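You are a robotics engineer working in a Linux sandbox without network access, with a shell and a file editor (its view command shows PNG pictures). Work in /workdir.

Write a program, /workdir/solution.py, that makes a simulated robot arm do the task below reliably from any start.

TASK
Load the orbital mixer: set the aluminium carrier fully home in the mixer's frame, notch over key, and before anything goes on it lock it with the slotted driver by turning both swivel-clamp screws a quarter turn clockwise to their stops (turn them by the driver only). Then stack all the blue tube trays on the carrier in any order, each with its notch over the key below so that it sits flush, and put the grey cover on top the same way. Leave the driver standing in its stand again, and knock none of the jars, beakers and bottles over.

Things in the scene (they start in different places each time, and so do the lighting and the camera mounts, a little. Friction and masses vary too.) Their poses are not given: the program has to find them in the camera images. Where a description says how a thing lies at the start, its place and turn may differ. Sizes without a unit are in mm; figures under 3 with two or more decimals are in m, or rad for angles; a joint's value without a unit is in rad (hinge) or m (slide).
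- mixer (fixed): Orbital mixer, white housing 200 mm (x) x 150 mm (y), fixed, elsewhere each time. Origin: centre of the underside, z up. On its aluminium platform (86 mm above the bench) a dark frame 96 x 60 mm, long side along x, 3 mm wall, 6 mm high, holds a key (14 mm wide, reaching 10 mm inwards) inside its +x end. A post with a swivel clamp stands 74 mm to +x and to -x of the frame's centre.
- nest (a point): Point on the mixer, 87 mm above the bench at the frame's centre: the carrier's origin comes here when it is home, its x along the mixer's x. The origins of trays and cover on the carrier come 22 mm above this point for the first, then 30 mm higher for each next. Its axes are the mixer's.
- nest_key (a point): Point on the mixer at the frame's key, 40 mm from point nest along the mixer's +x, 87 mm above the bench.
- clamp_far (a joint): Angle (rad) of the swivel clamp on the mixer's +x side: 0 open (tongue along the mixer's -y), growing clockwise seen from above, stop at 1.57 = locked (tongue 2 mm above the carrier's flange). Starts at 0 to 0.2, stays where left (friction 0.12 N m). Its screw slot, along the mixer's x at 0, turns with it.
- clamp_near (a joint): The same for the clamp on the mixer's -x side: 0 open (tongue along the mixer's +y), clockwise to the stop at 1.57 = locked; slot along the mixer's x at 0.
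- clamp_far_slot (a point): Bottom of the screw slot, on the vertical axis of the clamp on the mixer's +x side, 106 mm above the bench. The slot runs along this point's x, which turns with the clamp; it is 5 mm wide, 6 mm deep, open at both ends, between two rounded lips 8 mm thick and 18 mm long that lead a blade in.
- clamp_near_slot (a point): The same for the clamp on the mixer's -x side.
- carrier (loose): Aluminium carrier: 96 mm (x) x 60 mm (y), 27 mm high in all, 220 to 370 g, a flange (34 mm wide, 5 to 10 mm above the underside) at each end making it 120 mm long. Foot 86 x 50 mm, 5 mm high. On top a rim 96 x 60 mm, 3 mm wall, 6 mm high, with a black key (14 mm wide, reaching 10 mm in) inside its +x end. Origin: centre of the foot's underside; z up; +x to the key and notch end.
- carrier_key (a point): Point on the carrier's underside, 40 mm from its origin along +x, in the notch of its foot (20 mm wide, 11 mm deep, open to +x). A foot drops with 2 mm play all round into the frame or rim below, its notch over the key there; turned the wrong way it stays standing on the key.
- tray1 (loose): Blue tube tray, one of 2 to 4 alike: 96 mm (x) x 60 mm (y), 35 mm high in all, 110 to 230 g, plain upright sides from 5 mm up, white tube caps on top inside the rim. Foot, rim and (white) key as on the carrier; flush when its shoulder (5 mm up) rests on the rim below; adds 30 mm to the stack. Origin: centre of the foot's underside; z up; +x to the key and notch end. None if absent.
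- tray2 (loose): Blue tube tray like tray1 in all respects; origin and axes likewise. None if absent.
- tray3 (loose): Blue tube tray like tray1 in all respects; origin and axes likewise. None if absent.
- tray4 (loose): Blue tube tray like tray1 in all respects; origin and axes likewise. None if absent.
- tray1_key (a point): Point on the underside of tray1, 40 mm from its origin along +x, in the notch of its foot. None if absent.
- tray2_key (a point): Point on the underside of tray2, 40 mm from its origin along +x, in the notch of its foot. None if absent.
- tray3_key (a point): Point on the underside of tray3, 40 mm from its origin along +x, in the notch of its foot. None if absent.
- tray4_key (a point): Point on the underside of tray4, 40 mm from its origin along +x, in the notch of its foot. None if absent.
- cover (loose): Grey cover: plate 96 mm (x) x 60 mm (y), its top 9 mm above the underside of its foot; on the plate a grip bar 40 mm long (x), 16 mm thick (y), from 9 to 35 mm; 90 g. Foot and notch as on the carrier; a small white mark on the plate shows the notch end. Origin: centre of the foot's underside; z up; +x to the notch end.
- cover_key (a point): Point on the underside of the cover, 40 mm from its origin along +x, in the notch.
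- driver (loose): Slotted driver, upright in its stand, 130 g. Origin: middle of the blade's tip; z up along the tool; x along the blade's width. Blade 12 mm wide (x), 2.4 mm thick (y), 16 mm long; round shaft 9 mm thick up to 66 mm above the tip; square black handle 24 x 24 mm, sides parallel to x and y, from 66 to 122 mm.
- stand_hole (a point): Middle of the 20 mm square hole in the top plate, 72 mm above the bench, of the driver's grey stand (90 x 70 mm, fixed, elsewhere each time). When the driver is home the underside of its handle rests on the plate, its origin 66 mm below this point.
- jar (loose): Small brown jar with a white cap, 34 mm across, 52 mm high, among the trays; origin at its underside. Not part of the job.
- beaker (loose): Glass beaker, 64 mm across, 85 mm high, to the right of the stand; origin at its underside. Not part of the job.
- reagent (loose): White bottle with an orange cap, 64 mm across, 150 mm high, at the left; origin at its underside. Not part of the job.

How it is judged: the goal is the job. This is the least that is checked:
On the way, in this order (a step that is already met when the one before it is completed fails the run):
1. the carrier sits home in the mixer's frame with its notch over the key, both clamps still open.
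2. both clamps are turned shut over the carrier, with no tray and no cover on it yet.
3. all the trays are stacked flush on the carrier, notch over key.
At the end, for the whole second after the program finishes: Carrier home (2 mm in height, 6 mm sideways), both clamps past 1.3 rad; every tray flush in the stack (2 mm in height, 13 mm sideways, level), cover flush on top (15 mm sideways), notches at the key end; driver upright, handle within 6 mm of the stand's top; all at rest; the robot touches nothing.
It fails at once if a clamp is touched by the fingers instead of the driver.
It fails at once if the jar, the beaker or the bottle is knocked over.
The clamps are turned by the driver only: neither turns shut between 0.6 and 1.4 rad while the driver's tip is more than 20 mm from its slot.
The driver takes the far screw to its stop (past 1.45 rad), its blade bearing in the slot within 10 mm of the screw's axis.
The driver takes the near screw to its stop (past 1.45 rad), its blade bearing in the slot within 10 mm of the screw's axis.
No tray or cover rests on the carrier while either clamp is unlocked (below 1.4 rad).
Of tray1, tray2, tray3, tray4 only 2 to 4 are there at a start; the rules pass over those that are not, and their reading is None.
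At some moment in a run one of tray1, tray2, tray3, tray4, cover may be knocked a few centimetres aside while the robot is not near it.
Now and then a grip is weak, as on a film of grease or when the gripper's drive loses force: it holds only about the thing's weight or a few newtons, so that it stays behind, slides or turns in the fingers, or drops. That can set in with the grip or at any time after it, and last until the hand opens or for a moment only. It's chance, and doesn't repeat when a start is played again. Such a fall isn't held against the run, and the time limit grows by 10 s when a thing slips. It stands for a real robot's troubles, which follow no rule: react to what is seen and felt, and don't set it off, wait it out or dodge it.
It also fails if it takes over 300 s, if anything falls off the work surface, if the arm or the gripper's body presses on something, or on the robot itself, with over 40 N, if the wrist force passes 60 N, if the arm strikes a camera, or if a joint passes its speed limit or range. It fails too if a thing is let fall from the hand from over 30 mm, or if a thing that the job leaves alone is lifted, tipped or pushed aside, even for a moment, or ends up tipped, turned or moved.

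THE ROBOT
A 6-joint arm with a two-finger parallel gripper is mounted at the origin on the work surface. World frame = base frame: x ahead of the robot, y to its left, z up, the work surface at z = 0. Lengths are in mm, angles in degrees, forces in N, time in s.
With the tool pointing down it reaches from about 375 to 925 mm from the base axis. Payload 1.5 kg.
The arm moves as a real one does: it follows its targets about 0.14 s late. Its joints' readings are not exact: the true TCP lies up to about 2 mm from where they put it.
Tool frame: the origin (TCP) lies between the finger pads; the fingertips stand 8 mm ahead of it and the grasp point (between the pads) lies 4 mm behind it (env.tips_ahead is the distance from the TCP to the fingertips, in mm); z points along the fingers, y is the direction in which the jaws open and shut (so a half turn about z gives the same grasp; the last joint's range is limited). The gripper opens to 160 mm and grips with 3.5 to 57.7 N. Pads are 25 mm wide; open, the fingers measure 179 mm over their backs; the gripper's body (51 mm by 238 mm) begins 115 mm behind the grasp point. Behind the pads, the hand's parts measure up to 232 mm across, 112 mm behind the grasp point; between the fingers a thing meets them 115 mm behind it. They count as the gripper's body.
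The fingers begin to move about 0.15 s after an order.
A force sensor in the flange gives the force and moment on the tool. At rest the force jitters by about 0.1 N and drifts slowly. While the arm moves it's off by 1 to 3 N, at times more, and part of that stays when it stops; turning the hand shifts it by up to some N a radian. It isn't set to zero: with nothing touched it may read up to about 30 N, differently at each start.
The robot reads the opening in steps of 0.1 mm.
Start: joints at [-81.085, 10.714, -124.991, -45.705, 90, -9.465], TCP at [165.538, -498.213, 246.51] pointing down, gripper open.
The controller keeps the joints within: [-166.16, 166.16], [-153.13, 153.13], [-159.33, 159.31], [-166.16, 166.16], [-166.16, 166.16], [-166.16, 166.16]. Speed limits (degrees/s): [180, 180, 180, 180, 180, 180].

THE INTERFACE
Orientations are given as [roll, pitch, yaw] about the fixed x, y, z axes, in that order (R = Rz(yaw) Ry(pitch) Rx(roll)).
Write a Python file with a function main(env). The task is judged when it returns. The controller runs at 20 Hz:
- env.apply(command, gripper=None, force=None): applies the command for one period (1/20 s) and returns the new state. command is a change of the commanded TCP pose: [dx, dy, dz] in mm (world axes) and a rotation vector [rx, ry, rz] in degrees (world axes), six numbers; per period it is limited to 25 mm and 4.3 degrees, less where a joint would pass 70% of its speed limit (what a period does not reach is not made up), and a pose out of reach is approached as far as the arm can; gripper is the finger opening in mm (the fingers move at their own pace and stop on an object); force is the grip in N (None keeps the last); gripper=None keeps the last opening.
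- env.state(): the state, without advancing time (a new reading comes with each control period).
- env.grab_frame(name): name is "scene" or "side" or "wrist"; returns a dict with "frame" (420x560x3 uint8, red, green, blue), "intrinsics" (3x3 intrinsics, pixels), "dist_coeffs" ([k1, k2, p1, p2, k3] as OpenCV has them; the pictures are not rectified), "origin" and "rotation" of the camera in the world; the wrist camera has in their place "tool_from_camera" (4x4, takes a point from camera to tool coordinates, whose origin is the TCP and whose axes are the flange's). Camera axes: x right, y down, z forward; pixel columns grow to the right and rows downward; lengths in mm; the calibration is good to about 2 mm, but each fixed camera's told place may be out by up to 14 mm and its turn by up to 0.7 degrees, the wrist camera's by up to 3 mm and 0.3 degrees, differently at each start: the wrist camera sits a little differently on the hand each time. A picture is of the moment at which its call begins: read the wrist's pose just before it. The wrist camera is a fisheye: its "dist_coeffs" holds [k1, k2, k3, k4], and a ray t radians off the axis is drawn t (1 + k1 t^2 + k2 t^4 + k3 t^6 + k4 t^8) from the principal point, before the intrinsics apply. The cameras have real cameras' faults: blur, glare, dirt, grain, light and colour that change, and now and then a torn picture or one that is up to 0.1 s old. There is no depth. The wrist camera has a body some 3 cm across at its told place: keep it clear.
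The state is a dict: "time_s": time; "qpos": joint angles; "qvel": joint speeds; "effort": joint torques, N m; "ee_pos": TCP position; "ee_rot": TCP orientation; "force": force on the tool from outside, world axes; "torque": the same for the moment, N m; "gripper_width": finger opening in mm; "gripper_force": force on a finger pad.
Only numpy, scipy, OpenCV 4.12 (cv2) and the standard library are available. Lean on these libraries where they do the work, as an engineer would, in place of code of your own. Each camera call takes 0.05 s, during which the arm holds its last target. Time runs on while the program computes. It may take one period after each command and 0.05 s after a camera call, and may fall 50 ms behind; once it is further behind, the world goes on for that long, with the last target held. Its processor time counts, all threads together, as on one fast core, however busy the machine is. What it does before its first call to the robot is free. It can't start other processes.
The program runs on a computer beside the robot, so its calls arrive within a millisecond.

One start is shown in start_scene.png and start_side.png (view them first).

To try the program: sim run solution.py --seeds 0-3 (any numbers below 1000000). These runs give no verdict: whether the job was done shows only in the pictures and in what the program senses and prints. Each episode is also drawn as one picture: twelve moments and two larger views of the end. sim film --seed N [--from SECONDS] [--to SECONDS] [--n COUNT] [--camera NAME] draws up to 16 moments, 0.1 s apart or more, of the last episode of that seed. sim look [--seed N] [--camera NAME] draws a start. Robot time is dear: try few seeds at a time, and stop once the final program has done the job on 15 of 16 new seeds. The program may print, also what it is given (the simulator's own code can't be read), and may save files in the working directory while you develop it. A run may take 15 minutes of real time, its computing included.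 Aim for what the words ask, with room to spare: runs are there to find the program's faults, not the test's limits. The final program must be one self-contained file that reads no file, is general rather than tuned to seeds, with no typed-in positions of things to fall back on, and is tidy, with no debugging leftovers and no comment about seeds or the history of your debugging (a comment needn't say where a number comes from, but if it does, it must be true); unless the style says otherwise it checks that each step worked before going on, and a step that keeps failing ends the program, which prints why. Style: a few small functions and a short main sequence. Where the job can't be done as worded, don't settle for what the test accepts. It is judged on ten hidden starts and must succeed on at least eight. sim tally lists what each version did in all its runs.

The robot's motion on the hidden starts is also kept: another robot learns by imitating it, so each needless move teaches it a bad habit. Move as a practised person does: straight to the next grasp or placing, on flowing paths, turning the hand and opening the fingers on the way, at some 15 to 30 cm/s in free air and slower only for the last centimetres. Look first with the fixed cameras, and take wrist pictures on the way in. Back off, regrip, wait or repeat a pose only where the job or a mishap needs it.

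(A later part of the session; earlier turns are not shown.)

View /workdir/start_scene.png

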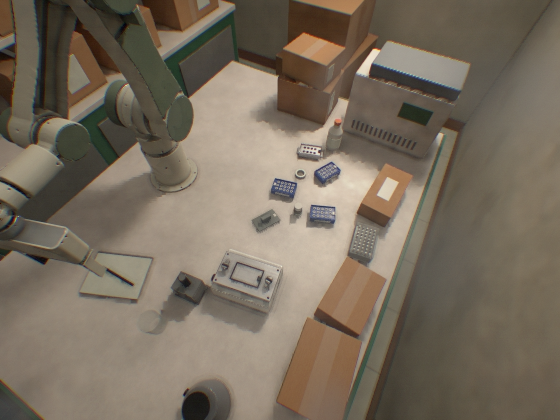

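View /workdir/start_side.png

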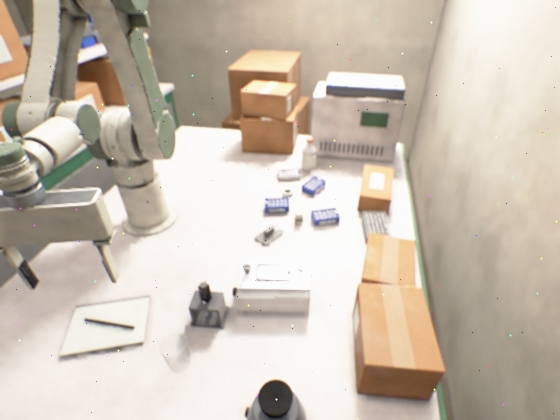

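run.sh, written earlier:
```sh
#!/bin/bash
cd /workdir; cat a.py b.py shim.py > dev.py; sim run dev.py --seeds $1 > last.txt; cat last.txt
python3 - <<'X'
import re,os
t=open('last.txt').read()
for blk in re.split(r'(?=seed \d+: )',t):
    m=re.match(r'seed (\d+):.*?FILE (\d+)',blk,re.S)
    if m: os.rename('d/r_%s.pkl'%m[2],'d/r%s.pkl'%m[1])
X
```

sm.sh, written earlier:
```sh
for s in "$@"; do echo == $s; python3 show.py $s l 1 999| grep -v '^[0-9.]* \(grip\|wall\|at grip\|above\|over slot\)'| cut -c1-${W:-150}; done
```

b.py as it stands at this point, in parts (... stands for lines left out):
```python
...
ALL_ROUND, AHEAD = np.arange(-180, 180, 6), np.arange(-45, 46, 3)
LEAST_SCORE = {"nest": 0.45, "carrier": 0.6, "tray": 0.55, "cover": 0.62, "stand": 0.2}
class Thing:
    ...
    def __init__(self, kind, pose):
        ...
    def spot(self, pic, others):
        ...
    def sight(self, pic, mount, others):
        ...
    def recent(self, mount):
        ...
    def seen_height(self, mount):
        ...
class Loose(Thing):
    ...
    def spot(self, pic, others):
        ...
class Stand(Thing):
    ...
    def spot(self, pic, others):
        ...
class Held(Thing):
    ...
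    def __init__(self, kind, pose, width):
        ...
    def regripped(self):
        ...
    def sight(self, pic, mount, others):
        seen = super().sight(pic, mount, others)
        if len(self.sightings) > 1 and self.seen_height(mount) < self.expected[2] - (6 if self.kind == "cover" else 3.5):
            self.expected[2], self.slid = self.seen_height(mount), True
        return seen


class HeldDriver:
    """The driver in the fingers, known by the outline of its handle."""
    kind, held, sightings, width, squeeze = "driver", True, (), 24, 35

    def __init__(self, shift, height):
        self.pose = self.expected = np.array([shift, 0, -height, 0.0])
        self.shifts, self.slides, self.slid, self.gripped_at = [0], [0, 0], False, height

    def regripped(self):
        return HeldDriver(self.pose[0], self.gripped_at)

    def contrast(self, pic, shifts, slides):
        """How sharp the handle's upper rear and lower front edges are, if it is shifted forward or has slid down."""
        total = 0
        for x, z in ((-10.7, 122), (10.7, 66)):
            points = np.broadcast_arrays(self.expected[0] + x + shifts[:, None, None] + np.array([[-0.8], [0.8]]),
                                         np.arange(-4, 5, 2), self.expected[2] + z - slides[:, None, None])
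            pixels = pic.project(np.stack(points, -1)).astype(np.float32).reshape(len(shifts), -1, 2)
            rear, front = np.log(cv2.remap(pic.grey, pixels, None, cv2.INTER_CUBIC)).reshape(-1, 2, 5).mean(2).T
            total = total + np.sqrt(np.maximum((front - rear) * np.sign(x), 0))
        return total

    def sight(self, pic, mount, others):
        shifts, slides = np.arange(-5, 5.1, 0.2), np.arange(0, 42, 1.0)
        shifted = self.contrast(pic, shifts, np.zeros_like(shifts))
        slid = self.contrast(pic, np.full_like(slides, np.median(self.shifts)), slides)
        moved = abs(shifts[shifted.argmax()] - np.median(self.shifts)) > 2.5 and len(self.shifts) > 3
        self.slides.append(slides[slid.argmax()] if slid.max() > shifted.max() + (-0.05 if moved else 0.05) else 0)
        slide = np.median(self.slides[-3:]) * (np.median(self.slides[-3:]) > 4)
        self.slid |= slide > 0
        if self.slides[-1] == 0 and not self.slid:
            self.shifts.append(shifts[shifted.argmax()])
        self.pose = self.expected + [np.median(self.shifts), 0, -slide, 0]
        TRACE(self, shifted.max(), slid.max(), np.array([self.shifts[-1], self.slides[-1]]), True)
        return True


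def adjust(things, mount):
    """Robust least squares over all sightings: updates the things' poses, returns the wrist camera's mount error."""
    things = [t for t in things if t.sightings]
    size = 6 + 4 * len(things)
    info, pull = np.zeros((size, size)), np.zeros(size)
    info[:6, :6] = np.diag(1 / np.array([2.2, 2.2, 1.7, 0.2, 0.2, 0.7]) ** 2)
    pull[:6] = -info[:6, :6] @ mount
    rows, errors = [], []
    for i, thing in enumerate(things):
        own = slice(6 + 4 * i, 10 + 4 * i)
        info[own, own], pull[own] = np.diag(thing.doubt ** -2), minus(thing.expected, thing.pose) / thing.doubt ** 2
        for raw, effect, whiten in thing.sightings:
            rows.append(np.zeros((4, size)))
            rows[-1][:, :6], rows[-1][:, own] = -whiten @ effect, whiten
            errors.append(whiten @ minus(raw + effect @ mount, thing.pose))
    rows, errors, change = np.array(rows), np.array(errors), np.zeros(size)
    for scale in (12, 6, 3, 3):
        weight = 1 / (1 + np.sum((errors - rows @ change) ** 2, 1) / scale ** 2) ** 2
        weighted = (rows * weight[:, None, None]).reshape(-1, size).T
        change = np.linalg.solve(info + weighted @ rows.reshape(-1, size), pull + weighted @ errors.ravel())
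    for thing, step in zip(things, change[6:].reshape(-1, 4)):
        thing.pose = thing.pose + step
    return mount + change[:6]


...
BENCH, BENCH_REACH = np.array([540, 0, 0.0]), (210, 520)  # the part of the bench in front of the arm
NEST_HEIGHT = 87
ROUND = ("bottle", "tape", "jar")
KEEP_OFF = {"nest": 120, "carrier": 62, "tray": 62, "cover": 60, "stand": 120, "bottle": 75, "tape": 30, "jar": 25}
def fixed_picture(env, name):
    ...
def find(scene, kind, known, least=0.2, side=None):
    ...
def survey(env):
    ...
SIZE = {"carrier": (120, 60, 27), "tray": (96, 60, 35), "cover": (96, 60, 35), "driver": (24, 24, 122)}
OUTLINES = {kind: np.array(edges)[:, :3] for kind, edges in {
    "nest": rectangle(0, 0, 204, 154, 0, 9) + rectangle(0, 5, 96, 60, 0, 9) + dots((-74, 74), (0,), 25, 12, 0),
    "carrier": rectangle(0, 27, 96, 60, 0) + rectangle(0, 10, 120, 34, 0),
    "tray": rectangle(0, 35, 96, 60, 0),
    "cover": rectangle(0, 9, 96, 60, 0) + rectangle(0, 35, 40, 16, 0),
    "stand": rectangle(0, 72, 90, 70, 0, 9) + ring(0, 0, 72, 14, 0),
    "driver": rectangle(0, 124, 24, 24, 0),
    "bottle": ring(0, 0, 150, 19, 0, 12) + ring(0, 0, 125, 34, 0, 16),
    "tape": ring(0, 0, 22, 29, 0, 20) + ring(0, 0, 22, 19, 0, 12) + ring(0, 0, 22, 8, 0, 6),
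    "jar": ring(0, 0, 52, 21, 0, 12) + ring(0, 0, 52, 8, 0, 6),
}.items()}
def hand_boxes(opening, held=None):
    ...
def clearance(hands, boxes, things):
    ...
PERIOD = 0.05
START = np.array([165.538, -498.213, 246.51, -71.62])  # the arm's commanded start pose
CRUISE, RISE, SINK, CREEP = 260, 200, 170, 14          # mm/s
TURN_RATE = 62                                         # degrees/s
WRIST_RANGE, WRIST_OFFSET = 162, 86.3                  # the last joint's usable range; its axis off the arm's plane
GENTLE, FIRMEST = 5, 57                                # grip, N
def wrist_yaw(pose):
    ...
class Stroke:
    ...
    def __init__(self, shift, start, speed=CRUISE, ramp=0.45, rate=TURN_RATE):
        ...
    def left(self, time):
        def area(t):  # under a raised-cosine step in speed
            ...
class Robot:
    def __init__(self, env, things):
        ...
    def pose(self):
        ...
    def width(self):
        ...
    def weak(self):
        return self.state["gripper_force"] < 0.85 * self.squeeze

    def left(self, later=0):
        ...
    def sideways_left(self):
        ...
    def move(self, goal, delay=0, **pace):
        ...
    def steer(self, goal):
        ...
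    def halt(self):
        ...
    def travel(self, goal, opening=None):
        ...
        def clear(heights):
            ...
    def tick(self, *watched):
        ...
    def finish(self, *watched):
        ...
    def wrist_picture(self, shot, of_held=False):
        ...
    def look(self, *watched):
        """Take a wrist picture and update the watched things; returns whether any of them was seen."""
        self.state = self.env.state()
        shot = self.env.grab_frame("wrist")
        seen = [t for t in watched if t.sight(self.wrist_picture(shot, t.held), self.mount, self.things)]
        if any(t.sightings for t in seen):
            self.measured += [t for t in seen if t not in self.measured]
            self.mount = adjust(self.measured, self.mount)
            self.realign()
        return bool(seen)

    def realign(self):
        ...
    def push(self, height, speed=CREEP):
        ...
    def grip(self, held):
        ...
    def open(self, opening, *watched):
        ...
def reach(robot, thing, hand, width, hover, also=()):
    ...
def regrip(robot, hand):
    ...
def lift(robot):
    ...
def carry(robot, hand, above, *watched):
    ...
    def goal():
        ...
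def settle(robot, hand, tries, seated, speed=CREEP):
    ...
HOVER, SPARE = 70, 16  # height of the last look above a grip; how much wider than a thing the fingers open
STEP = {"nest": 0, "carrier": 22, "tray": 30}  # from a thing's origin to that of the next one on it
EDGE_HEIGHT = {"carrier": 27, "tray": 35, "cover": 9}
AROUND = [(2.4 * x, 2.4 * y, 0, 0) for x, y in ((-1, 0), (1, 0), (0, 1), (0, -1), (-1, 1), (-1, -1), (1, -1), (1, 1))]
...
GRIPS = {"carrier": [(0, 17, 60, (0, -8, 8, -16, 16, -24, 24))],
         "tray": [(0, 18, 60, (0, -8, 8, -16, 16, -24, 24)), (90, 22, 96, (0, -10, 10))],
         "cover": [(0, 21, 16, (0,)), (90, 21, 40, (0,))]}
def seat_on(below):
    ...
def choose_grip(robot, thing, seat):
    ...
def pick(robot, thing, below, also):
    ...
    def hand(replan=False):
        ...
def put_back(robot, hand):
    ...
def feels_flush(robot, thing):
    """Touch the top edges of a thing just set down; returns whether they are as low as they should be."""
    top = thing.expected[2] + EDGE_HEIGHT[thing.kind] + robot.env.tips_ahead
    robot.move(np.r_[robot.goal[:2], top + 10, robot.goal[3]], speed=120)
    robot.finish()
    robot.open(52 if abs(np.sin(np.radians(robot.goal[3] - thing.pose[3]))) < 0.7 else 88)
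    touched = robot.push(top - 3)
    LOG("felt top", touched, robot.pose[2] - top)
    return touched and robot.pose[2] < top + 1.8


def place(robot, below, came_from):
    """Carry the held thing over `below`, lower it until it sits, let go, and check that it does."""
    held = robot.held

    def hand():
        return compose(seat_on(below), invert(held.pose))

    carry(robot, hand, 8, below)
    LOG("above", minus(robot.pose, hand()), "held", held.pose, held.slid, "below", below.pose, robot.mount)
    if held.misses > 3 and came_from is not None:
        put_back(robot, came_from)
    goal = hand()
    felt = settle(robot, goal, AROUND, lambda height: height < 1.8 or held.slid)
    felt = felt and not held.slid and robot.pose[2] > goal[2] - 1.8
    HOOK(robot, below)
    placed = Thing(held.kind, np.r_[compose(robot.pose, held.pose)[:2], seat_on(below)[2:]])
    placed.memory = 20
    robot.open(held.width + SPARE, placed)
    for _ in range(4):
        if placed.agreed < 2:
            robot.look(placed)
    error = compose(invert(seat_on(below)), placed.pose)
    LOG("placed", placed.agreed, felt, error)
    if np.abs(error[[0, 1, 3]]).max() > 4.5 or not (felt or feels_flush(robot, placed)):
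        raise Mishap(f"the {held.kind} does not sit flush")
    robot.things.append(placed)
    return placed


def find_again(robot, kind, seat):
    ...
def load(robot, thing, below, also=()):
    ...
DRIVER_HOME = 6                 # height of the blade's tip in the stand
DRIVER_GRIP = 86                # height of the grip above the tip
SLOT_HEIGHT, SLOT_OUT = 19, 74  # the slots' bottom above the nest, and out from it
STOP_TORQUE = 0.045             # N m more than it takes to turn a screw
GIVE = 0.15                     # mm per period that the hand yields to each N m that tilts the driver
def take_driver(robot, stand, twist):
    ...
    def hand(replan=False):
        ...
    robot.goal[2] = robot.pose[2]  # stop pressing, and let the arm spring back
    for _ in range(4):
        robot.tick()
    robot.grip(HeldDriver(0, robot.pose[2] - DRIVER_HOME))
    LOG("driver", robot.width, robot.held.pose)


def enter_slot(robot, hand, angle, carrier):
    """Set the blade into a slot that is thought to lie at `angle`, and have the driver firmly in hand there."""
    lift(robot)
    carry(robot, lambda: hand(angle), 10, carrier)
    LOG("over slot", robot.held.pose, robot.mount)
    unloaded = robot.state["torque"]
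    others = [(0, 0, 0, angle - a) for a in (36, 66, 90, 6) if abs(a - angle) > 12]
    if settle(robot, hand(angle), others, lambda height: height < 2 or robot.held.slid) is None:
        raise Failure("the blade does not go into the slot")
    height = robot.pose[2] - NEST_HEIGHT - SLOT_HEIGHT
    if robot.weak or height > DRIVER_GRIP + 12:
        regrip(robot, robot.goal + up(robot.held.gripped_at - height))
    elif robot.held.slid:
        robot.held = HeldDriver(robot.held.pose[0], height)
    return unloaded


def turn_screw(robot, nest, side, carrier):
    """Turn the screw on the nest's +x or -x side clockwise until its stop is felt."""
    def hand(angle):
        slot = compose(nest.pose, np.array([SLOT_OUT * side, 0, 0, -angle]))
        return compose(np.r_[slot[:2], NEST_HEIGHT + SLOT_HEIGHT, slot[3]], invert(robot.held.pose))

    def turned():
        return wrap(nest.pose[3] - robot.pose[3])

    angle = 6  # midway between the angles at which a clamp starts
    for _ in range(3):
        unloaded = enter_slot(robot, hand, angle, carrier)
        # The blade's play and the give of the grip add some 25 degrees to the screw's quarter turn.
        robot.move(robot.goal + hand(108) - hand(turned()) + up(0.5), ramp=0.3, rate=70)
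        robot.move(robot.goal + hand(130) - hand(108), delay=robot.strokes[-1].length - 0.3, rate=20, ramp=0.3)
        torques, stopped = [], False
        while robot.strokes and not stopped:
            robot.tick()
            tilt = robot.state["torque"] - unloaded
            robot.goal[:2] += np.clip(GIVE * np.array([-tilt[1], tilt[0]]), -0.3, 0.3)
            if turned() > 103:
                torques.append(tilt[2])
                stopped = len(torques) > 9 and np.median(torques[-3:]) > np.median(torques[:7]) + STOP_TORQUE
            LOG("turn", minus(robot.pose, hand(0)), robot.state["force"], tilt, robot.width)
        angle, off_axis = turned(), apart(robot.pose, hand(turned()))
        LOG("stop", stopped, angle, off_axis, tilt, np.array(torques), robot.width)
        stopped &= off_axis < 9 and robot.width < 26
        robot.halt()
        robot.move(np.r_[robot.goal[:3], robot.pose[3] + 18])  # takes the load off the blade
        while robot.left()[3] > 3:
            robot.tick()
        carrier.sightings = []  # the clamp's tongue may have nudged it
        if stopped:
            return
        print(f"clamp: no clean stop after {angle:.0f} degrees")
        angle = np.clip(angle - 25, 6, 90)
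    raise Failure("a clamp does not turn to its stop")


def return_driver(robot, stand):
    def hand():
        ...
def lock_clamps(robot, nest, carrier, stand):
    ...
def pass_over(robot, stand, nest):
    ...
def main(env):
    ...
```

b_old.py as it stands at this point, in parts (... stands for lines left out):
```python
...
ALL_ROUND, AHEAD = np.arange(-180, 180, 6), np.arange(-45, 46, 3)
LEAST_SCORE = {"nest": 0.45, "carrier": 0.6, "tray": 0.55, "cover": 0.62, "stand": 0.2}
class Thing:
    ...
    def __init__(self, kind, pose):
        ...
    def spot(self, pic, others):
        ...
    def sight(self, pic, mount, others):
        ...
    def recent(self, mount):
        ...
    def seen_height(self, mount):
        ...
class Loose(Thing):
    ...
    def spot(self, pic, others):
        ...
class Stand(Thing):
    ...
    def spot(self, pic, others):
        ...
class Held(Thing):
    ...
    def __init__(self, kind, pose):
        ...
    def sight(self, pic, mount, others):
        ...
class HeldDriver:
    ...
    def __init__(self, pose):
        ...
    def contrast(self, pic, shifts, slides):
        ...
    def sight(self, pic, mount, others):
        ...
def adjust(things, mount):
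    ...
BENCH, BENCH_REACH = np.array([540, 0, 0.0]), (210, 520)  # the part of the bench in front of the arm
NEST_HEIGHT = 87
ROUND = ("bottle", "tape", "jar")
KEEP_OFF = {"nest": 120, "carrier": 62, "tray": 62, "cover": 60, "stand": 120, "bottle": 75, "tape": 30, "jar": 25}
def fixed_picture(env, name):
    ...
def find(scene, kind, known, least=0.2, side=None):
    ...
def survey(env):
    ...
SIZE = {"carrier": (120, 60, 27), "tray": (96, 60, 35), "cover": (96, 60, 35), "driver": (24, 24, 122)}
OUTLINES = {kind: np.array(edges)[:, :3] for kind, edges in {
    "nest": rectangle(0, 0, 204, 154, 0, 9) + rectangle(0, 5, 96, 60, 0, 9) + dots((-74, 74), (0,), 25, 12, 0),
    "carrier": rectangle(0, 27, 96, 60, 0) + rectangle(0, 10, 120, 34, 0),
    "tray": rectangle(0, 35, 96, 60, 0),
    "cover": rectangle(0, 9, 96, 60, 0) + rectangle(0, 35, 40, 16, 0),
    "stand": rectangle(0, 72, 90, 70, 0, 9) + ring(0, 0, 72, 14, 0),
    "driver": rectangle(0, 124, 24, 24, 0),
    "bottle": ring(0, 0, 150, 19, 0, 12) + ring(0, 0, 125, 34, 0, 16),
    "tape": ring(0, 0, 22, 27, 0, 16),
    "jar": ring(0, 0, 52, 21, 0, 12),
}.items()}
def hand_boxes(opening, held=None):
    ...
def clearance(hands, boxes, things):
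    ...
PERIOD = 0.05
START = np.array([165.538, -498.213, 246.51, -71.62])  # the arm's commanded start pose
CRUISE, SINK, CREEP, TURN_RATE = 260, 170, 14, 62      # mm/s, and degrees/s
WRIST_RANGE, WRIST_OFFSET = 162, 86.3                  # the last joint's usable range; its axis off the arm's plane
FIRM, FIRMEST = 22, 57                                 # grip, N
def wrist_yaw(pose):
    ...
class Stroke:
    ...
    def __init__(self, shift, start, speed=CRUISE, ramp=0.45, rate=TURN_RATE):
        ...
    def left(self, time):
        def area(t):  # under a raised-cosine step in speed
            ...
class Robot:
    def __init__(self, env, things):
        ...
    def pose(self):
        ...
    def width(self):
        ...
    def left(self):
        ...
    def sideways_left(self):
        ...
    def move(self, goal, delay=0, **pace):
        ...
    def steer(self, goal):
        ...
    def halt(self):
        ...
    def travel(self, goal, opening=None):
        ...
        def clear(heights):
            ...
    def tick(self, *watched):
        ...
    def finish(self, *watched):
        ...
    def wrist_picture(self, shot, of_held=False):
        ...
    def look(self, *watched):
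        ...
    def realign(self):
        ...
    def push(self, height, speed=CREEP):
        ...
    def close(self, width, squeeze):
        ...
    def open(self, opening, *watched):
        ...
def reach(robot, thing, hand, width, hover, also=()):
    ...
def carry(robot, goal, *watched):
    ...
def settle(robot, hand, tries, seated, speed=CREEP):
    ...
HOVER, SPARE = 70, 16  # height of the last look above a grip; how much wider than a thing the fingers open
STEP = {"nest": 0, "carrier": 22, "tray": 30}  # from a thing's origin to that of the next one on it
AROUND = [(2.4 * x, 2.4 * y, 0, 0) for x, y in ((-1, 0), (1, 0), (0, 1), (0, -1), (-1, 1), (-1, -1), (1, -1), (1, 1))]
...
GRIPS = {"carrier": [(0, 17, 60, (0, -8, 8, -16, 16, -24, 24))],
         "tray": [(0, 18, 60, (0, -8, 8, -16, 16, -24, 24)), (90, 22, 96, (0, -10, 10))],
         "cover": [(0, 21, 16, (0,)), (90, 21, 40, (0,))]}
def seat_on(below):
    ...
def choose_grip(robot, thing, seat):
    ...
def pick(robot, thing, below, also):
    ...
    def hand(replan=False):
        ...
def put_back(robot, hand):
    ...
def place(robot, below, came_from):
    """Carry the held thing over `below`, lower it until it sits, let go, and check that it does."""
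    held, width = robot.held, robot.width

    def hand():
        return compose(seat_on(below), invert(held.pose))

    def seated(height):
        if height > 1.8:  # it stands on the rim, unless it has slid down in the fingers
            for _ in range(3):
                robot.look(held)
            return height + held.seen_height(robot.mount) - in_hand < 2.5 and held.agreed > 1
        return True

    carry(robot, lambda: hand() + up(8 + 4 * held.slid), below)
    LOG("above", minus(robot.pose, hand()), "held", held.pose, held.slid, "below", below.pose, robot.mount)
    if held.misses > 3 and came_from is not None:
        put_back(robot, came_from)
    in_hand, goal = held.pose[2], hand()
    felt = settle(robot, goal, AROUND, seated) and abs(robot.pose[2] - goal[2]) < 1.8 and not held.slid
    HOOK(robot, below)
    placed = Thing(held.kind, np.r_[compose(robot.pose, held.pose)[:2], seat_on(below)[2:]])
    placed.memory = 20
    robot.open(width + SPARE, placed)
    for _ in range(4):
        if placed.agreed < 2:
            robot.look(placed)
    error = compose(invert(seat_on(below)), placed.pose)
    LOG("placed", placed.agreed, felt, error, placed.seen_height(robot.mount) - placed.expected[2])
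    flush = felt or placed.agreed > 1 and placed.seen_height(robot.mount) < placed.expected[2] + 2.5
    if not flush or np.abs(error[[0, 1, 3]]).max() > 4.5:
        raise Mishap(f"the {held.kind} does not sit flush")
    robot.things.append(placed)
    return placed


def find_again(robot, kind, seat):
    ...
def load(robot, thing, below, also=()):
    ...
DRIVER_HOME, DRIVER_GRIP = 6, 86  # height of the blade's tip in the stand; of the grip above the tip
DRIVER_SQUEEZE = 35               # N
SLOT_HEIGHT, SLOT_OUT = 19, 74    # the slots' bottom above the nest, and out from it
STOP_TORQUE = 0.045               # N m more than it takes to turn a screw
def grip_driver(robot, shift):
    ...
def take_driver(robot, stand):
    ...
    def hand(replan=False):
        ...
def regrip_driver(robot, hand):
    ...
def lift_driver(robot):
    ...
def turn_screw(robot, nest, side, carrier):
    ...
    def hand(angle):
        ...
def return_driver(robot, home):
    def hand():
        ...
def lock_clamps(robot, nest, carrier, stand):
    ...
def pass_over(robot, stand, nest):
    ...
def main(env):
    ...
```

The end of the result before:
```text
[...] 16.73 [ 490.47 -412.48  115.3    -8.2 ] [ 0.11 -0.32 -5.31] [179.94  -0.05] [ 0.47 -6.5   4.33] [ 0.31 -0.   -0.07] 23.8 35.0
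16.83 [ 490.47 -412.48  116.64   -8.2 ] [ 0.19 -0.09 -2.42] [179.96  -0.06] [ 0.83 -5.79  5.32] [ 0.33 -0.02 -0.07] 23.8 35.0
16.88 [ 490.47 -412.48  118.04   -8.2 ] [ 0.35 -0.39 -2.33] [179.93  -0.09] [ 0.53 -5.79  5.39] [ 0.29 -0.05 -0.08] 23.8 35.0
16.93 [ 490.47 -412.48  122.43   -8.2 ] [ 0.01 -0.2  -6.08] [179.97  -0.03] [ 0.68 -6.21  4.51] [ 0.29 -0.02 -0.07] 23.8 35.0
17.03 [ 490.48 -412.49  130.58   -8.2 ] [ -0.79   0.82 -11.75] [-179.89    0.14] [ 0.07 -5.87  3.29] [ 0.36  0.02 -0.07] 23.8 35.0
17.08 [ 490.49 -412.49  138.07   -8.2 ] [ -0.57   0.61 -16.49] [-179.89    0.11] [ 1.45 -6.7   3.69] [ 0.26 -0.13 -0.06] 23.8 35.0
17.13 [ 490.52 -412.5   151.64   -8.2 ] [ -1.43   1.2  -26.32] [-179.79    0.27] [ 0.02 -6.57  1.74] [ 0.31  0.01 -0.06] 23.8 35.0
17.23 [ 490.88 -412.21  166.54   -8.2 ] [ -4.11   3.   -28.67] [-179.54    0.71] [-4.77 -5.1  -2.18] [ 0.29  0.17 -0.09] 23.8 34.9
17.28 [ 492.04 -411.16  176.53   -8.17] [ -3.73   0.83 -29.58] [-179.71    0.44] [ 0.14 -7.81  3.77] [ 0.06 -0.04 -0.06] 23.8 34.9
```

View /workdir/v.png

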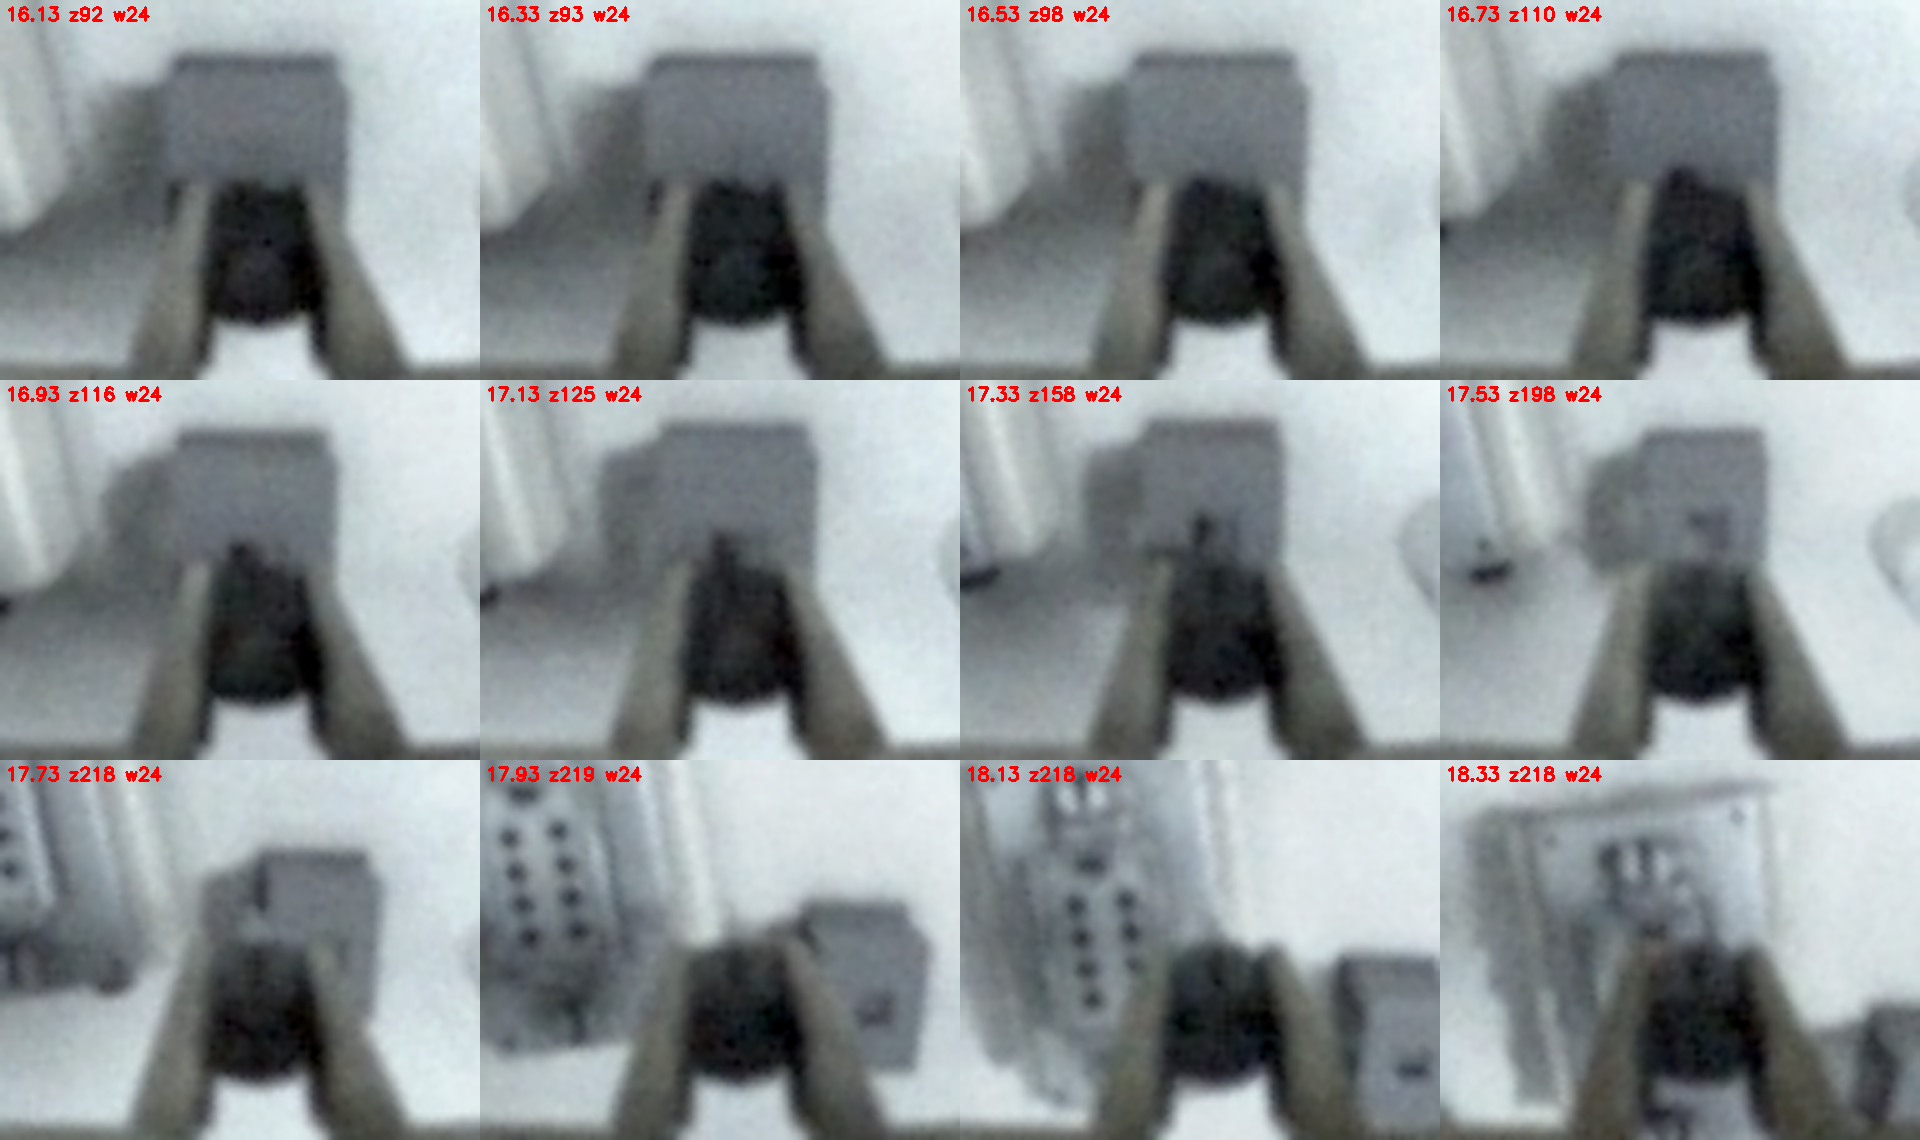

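```bash
cd /workdir && python3 - <<'X'
s=open('b.py').read()
def rep(a,b,n=1):
    global s
    assert s.count(a)==n,(a,s.count(a))
    s=s.replace(a,b)
def between(a,b,new):
    global s
    i=s.index(a); j=s.index(b,i); s=s[:i]+new+s[j:]
between("class HeldDriver:","def adjust(",'''class HeldDriver:
    """The driver in the fingers, gripped `height` above its tip, and known by the outline of its handle."""
    kind, held, sightings, width, squeeze = "driver", True, (), 24, 35

    def __init__(self, shift, height):
        self.pose, self.height, self.slid = np.array([shift, 0, -height, 0.0]), height, False
        self.from_camera, self.slides = [], [0, 0]

    def regripped(self):
        return HeldDriver(self.pose[0], self.height)

    def contrast(self, pic, shifts, slides):
        """How sharp the handle's upper rear and lower front edges are, if it is shifted forward or has slid down."""
        total = 0
        for x, z in ((-10.7, 122), (10.7, 66)):
            points = np.broadcast_arrays(x + shifts[:, None, None] + np.array([[-0.8], [0.8]]),
                                         np.arange(-4, 5, 2), z - self.height - slides[:, None, None])
            pixels = pic.project(np.stack(points, -1)).astype(np.float32).reshape(len(shifts), -1, 2)
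            rear, front = np.log(cv2.remap(pic.grey, pixels, None, cv2.INTER_CUBIC)).reshape(-1, 2, 5).mean(2).T
            total = total + np.sqrt(np.maximum((front - rear) * np.sign(x), 0))
        return total

    def sight(self, pic, mount, others):
        shifts, slides = self.pose[0] + np.arange(-5, 5.1, 0.2), np.arange(0, 42, 1.0)
        shifted = self.contrast(pic, shifts, np.zeros_like(shifts))
        if not self.slid:  # kept relative to the camera, whose place on the hand is still being refined
            self.from_camera.append(shifts[shifted.argmax()] - pic.origin[0])
        shift = np.median(self.from_camera) + pic.origin[0] if self.from_camera else self.pose[0]
        slid = self.contrast(pic, np.full_like(slides, shift), slides)
        moved = abs(shifts[shifted.argmax()] - shift) > 2.5
        self.slides.append(slides[slid.argmax()] if slid.max() > shifted.max() + (-0.05 if moved else 0.05) else 0)
        slide = np.median(self.slides[-3:]) * (np.median(self.slides[-3:]) > 4)
        self.pose, self.slid = np.array([shift, 0, -self.height - slide, 0]), self.slid or slide > 0
        TRACE(self, shifted.max(), slid.max(), np.array([shifts[shifted.argmax()], self.slides[-1], shift]), True)
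        return True


''')
rep("robot.held.gripped_at","robot.held.height")
rep("< 0.85 * self.squeeze","< 0.95 * self.squeeze")
rep('''        seen = [t for t in watched if t.sight(self.wrist_picture(shot, t.held), self.mount, self.things)]
''','''        seen = [t for t in watched if t.sight(self.wrist_picture(shot, t.held), self.mount, self.things)]
        self.state = self.env.state()
''')
rep("robot.pose[2] < top + 1.8","robot.pose[2] < top + 0.8")
rep('''    carry(robot, hand, 8, below)
''','''    def seated(height):
        if height > 1.8 and not held.slid:  # it stands on the rim, unless it has slid down in the fingers
            for _ in range(3):
                robot.look(held)
            held.slid |= held.seen_height(robot.mount) < held.expected[2] - height / 2
        return height < 1.8 or held.slid

    carry(robot, hand, 8, below)
''')
rep("AROUND, lambda height: height < 1.8 or held.slid)","AROUND, seated)")
between("def enter_slot","def turn_screw",'''def enter_slot(robot, hand, angle, others, carrier):
    """Set the blade into a slot that lies at `angle` or one of the `others`, and have the driver firmly in hand."""
    lift(robot)
    carry(robot, lambda: hand(angle), 10, carrier)
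    LOG("over slot", robot.held.pose, robot.mount)
    unloaded, tries = robot.state["torque"], [(0, 0, 0, angle - other) for other in others]
    if settle(robot, hand(angle), tries, lambda height: height < 3 or robot.held.slid or not others) is None:
        raise Failure("the blade does not go into the slot")
    height = robot.pose[2] - NEST_HEIGHT - SLOT_HEIGHT
    if robot.weak or height > DRIVER_GRIP + 12:
        regrip(robot, robot.goal + up(robot.held.height - height))
    elif robot.held.slid or height > robot.held.height + 2:
        robot.held = HeldDriver(robot.held.pose[0], height)
    return unloaded


''')
rep('''    angle = 6  # midway between the angles at which a clamp starts
    for _ in range(3):
        unloaded = enter_slot(robot, hand, angle, carrier)''','''    angle, others = 6, []  # midway between the angles at which a clamp starts
    for _ in range(3):
        unloaded = enter_slot(robot, hand, angle, others, carrier)''')
rep('''        angle = np.clip(angle - 25, 6, 90)
''','''        angle, others = 85, [58, 32, 6]
''')
rep('''            robot.goal[:2] += np.clip(GIVE * np.array([-tilt[1], tilt[0]]), -0.3, 0.3)
''','''            along, across = turn(robot.pose[3]).T[:2]  # along the slot the blade is held, or it would creep out
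            robot.goal[:3] += across * np.clip(GIVE * tilt @ along, -0.3, 0.3)
''')
open('b.py','w').write(s)
X
./run.sh 30,34,24,36-40 2>&1 | grep -v 'drawn\|printed\|END';  bash sm.sh 30 34 24 {36..40} | grep -v 'placed 2 True\|landed None True \[.* -\?0\.[0-9]* .*\]$'
```

```text
seed 30: ran (64.5 s, 2.25 s of it while the program computed)
  peaks (forces smoothed over 0.04 s; joint_speed as a share of its limit): {'wrist_N': 24.4, 'joint_speed': 0.54}
    done: carrier locked, 2 trays and the cover stacked
seed 34: ran (70.45 s, 2.2 s of it while the program computed)
  peaks (forces smoothed over 0.04 s; joint_speed as a share of its limit): {'wrist_N': 11.17, 'joint_speed': 0.5}
    done: carrier locked, 3 trays and the cover stacked
seed 24: ran (83.02 s, 2.32 s of it while the program computed)
  peaks (forces smoothed over 0.04 s; joint_speed as a share of its limit): {'wrist_N': 10.9, 'joint_speed': 0.49}
    done: carrier locked, 4 trays and the cover stacked
seed 36: stopped at 50.88 s: the force at the wrist passed 60 N (50.88 s, 2.14 s of it while the program computed)
  peaks (forces smoothed over 0.04 s; joint_speed as a share of its limit): {'wrist_N': 60.02, 'joint_speed': 0.94}
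    ^^^^^^^^^^^^^^^^^^^^^^^
      File "/workdir/dev.py", line 778, in pick
        reach(robot, thing, hand, lambda: choice[1], HOVER, also)
        ~~~~~^^^^^^^^^^^^^^^^^^^^^^^^^^^^^^^^^^^^^^^^^^^^^^^^^^^^
      File "/workdir/dev.py", line 655, in reach
        if robot.tick(thing, *also) and np.abs(minus(thing.pose, planned)).max() <= 12:
           ~~~~~~~~~~^^^^^^^^^^^^^^
      File "/workdir/dev.py", line 577, in tick
        self.state = self.env.apply([*step[:3], 0, 0, step[3]], gripper=self.opening, force=self.squeeze)
                     ~~~~~~~~~~~~~~^^^^^^^^^^^^^^^^^^^^^^^^^^^^^^^^^^^^^^^^^^^^^^^^^^^^^^^^^^^^^^^^^^^^^^
      File "/workdir/dev.py", line 1053, in apply
        st = s.e.apply(c, gripper=gripper, force=force); _now[0] = st['time_s']; _rec['states'].append((list(c), gripper, force, st)); return st
    Over: ended
    
seed 37: ran (63.48 s, 2.03 s of it while the program computed)
  peaks (forces smoothed over 0.04 s; joint_speed as a share of its limit): {'wrist_N': 11.57, 'joint_speed': 0.45}
    done: carrier locked, 2 trays and the cover stacked
seed 38: ran (81.36 s, 2.36 s of it while the program computed)
  peaks (forces smoothed over 0.04 s; joint_speed as a share of its limit): {'wrist_N': 13.15, 'joint_speed': 0.42}
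    done: carrier locked, 4 trays and the cover stacked
seed 39: ran (70.1 s, 2.35 s of it while the program computed)
  peaks (forces smoothed over 0.04 s; joint_speed as a share of its limit): {'wrist_N': 11.59, 'joint_speed': 0.43}
    done: carrier locked, 3 trays and the cover stacked
seed 40: ran (75.37 s, 2.22 s of it while the program computed)
  peaks (forces smoothed over 0.04 s; joint_speed as a share of its limit): {'wrist_N': 10.07, 'joint_speed': 0.45}
    carrier: the grip is weak
    cover: the grip is weak
    done: carrier locked, 3 trays and the cover stacked
8 run
== 30
13.51 landed (-2.4, 0.0, 0, 0) True [-1.47 -0.09  1.92  0.  ]
14.71 landed (2.4, 0.0, 0, 0) True [ 1.98 -0.34  2.18  0.04]
15.11 placed 2 False [ 1.35 -0.95  0.01  0.45]
17.21 felt top True -0.90
20.36 driver 23.79 [  0.     0.   -85.61   0.  ]
26.31 stop True 120.04 1.66 [-1.22  0.45  0.18] [0.05 0.06 0.08 0.07 0.08 0.08 0.08 0.09 0.08 0.07 0.1  0.09 0.15 0.18] 23.79
33.01 stop True 119.08 1.68 [-0.63  0.06  0.16] [0.06 0.04 0.04 0.06 0.07 0.06 0.07 0.07 0.08 0.09 0.09 0.14 0.16] 23.79
37.01 landed None False [-0.03  0.03 -4.01  0.  ]
38.46 driver home [ 0.94 -0.97  0.57  0.  ]
== 34
15.57 driver 23.79 [  0.     0.   -85.12   0.  ]
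21.62 stop True 122.96 2.39 [-0.1   0.66  0.01] [-0.05 -0.07 -0.06 -0.07 -0.08 -0.08 -0.08 -0.09 -0.1  -0.1  -0.08 -0.05 -0.02 -0.05 -0.03 -0.01  0.01
28.67 stop True 124.01 1.19 [0.12 0.1  0.01] [-0.05 -0.06 -0.07 -0.07 -0.08 -0.08 -0.08 -0.09 -0.09 -0.09 -0.09 -0.04 -0.04 -0.06 -0.04 -0.04 -0.02  0
32.97 landed None False [-0.06 -0.07 -3.93 -0.01]
34.47 driver home [ 1.   -1.21 -0.06 -0.01]
44.87 placed 2 False [-0.47 -1.4   0.12  0.14]
47.02 felt top True -0.88
== 24
13.33 landed (-2.4, 0.0, 0, 0) True [-1.77 -0.42  2.9  -0.01]
14.48 landed (2.4, 0.0, 0, 0) True [ 3.4  -0.7   5.25  0.  ]
16.03 landed (0.0, 2.4, 0, 0) True [ 0.31  1.73  1.08 -0.04]
19.73 driver 23.79 [  0.     0.   -85.24   0.  ]
25.83 stop True 120.01 4.34 [-0.3   0.66  0.13] [0.06 0.06 0.05 0.04 0.04 0.04 0.04 0.05 0.04 0.05 0.07 0.09 0.11 0.13] 23.79
32.63 stop True 120.04 0.87 [ 0.2  -0.05  0.13] [0.05 0.05 0.05 0.05 0.03 0.05 0.04 0.04 0.03 0.03 0.06 0.08 0.1  0.13] 23.79
36.68 landed None False [-0.09 -0.08 -4.   -0.01]
38.08 driver home [ 0.02 -0.26 -0.02 -0.01]
== 36
17.14 driver 23.79 [  0.     0.   -85.66   0.  ]
24.09 stop True 118.97 3.04 [0.07 0.34 0.19] [0.12 0.11 0.12 0.12 0.11 0.12 0.11 0.11 0.12 0.13 0.15 0.16 0.19] 23.79
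30.84 stop True 119.02 1.05 [ 0.4  -0.32  0.18] [0.13 0.14 0.13 0.12 0.12 0.12 0.12 0.12 0.12 0.12 0.11 0.17 0.18] 23.79
35.24 landed None False [-0.12 -0.06 -4.01 -0.01]
36.69 driver home [ 0.59 -1.06  0.3  -0.01]
46.69 placed 2 False [ 2.35 -0.85  0.1  -0.05]
48.84 felt top True -0.92
== 37
15.88 driver 23.79 [  0.     0.   -85.16   0.  ]
21.98 stop True 119.03 2.21 [-0.85  0.45  0.09] [0.02 0.03 0.03 0.03 0.03 0.03 0.04 0.03 0.03 0.04 0.03 0.08 0.09] 23.79
28.73 stop True 120.05 1.35 [-0.   -0.22  0.09] [0.04 0.03 0.03 0.04 0.05 0.05 0.04 0.04 0.03 0.05 0.04 0.09 0.05 0.09] 23.79
32.63 landed None False [-0.16 -0.13 -3.95 -0.02]
34.03 driver home [ 0.24 -0.35  0.24 -0.  ]
43.13 placed 2 False [ 1.25 -0.09  0.15  0.11]
45.23 felt top True -0.88
52.78 placed 2 False [ 0.44 -0.49  0.03 -0.07]
54.93 felt top True -0.97
== 38
16.89 driver 23.91 [  0.     0.   -85.67   0.  ]
22.69 stop True 117.99 0.38 [-0.06  0.05  0.13] [0.02 0.04 0.03 0.05 0.04 0.04 0.05 0.05 0.07 0.07 0.1  0.13] 23.91
29.34 stop True 118.01 0.68 [ 0.26 -0.18  0.13] [0.02 0.05 0.03 0.03 0.04 0.04 0.06 0.07 0.05 0.06 0.11 0.13] 23.91
33.44 landed None False [-0.04  0.03 -4.02  0.  ]
34.84 driver home [ 0.12 -0.11 -0.03  0.  ]
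== 39
15.72 driver 23.79 [  0.     0.   -84.77   0.  ]
21.72 stop True 121.99 3.45 [-0.21  0.56 -0.11] [-0.17 -0.16 -0.18 -0.19 -0.19 -0.2  -0.2  -0.2  -0.2  -0.2  -0.17 -0.15 -0.16 -0.15 -0.13 -0.11] 23.7
28.57 stop True 121.02 0.67 [ 0.35 -0.17 -0.13] [-0.18 -0.18 -0.19 -0.2  -0.2  -0.2  -0.2  -0.22 -0.22 -0.21 -0.16 -0.19 -0.17 -0.15 -0.13] 23.79
32.77 landed None False [-0.12 -0.09 -3.97 -0.01]
34.27 driver home [ 0.98 -1.34 -0.05 -0.01]
== 40
7.92 REGRIP
17.02 driver 23.79 [  0.     0.   -85.94   0.  ]
22.98 stop True 119.00 0.85 [-0.09  0.3   0.25] [0.17 0.17 0.18 0.17 0.16 0.17 0.16 0.16 0.15 0.18 0.2  0.23 0.25] 23.79
29.77 stop True 120.06 0.75 [0.02 0.03 0.22] [0.17 0.15 0.16 0.17 0.17 0.17 0.16 0.17 0.17 0.17 0.2  0.23 0.2  0.22] 23.79
34.17 landed None False [-0.15 -0.15 -4.02 -0.02]
35.58 driver home [ 0.15 -0.07 -0.04  0.01]
65.57 REGRIP
71.22 landed None False [ 0.79 -0.27 -3.01  0.  ]
71.52 placed 2 False [ 1.94  0.62 -0.   -0.94]
73.37 felt top True -0.99
```

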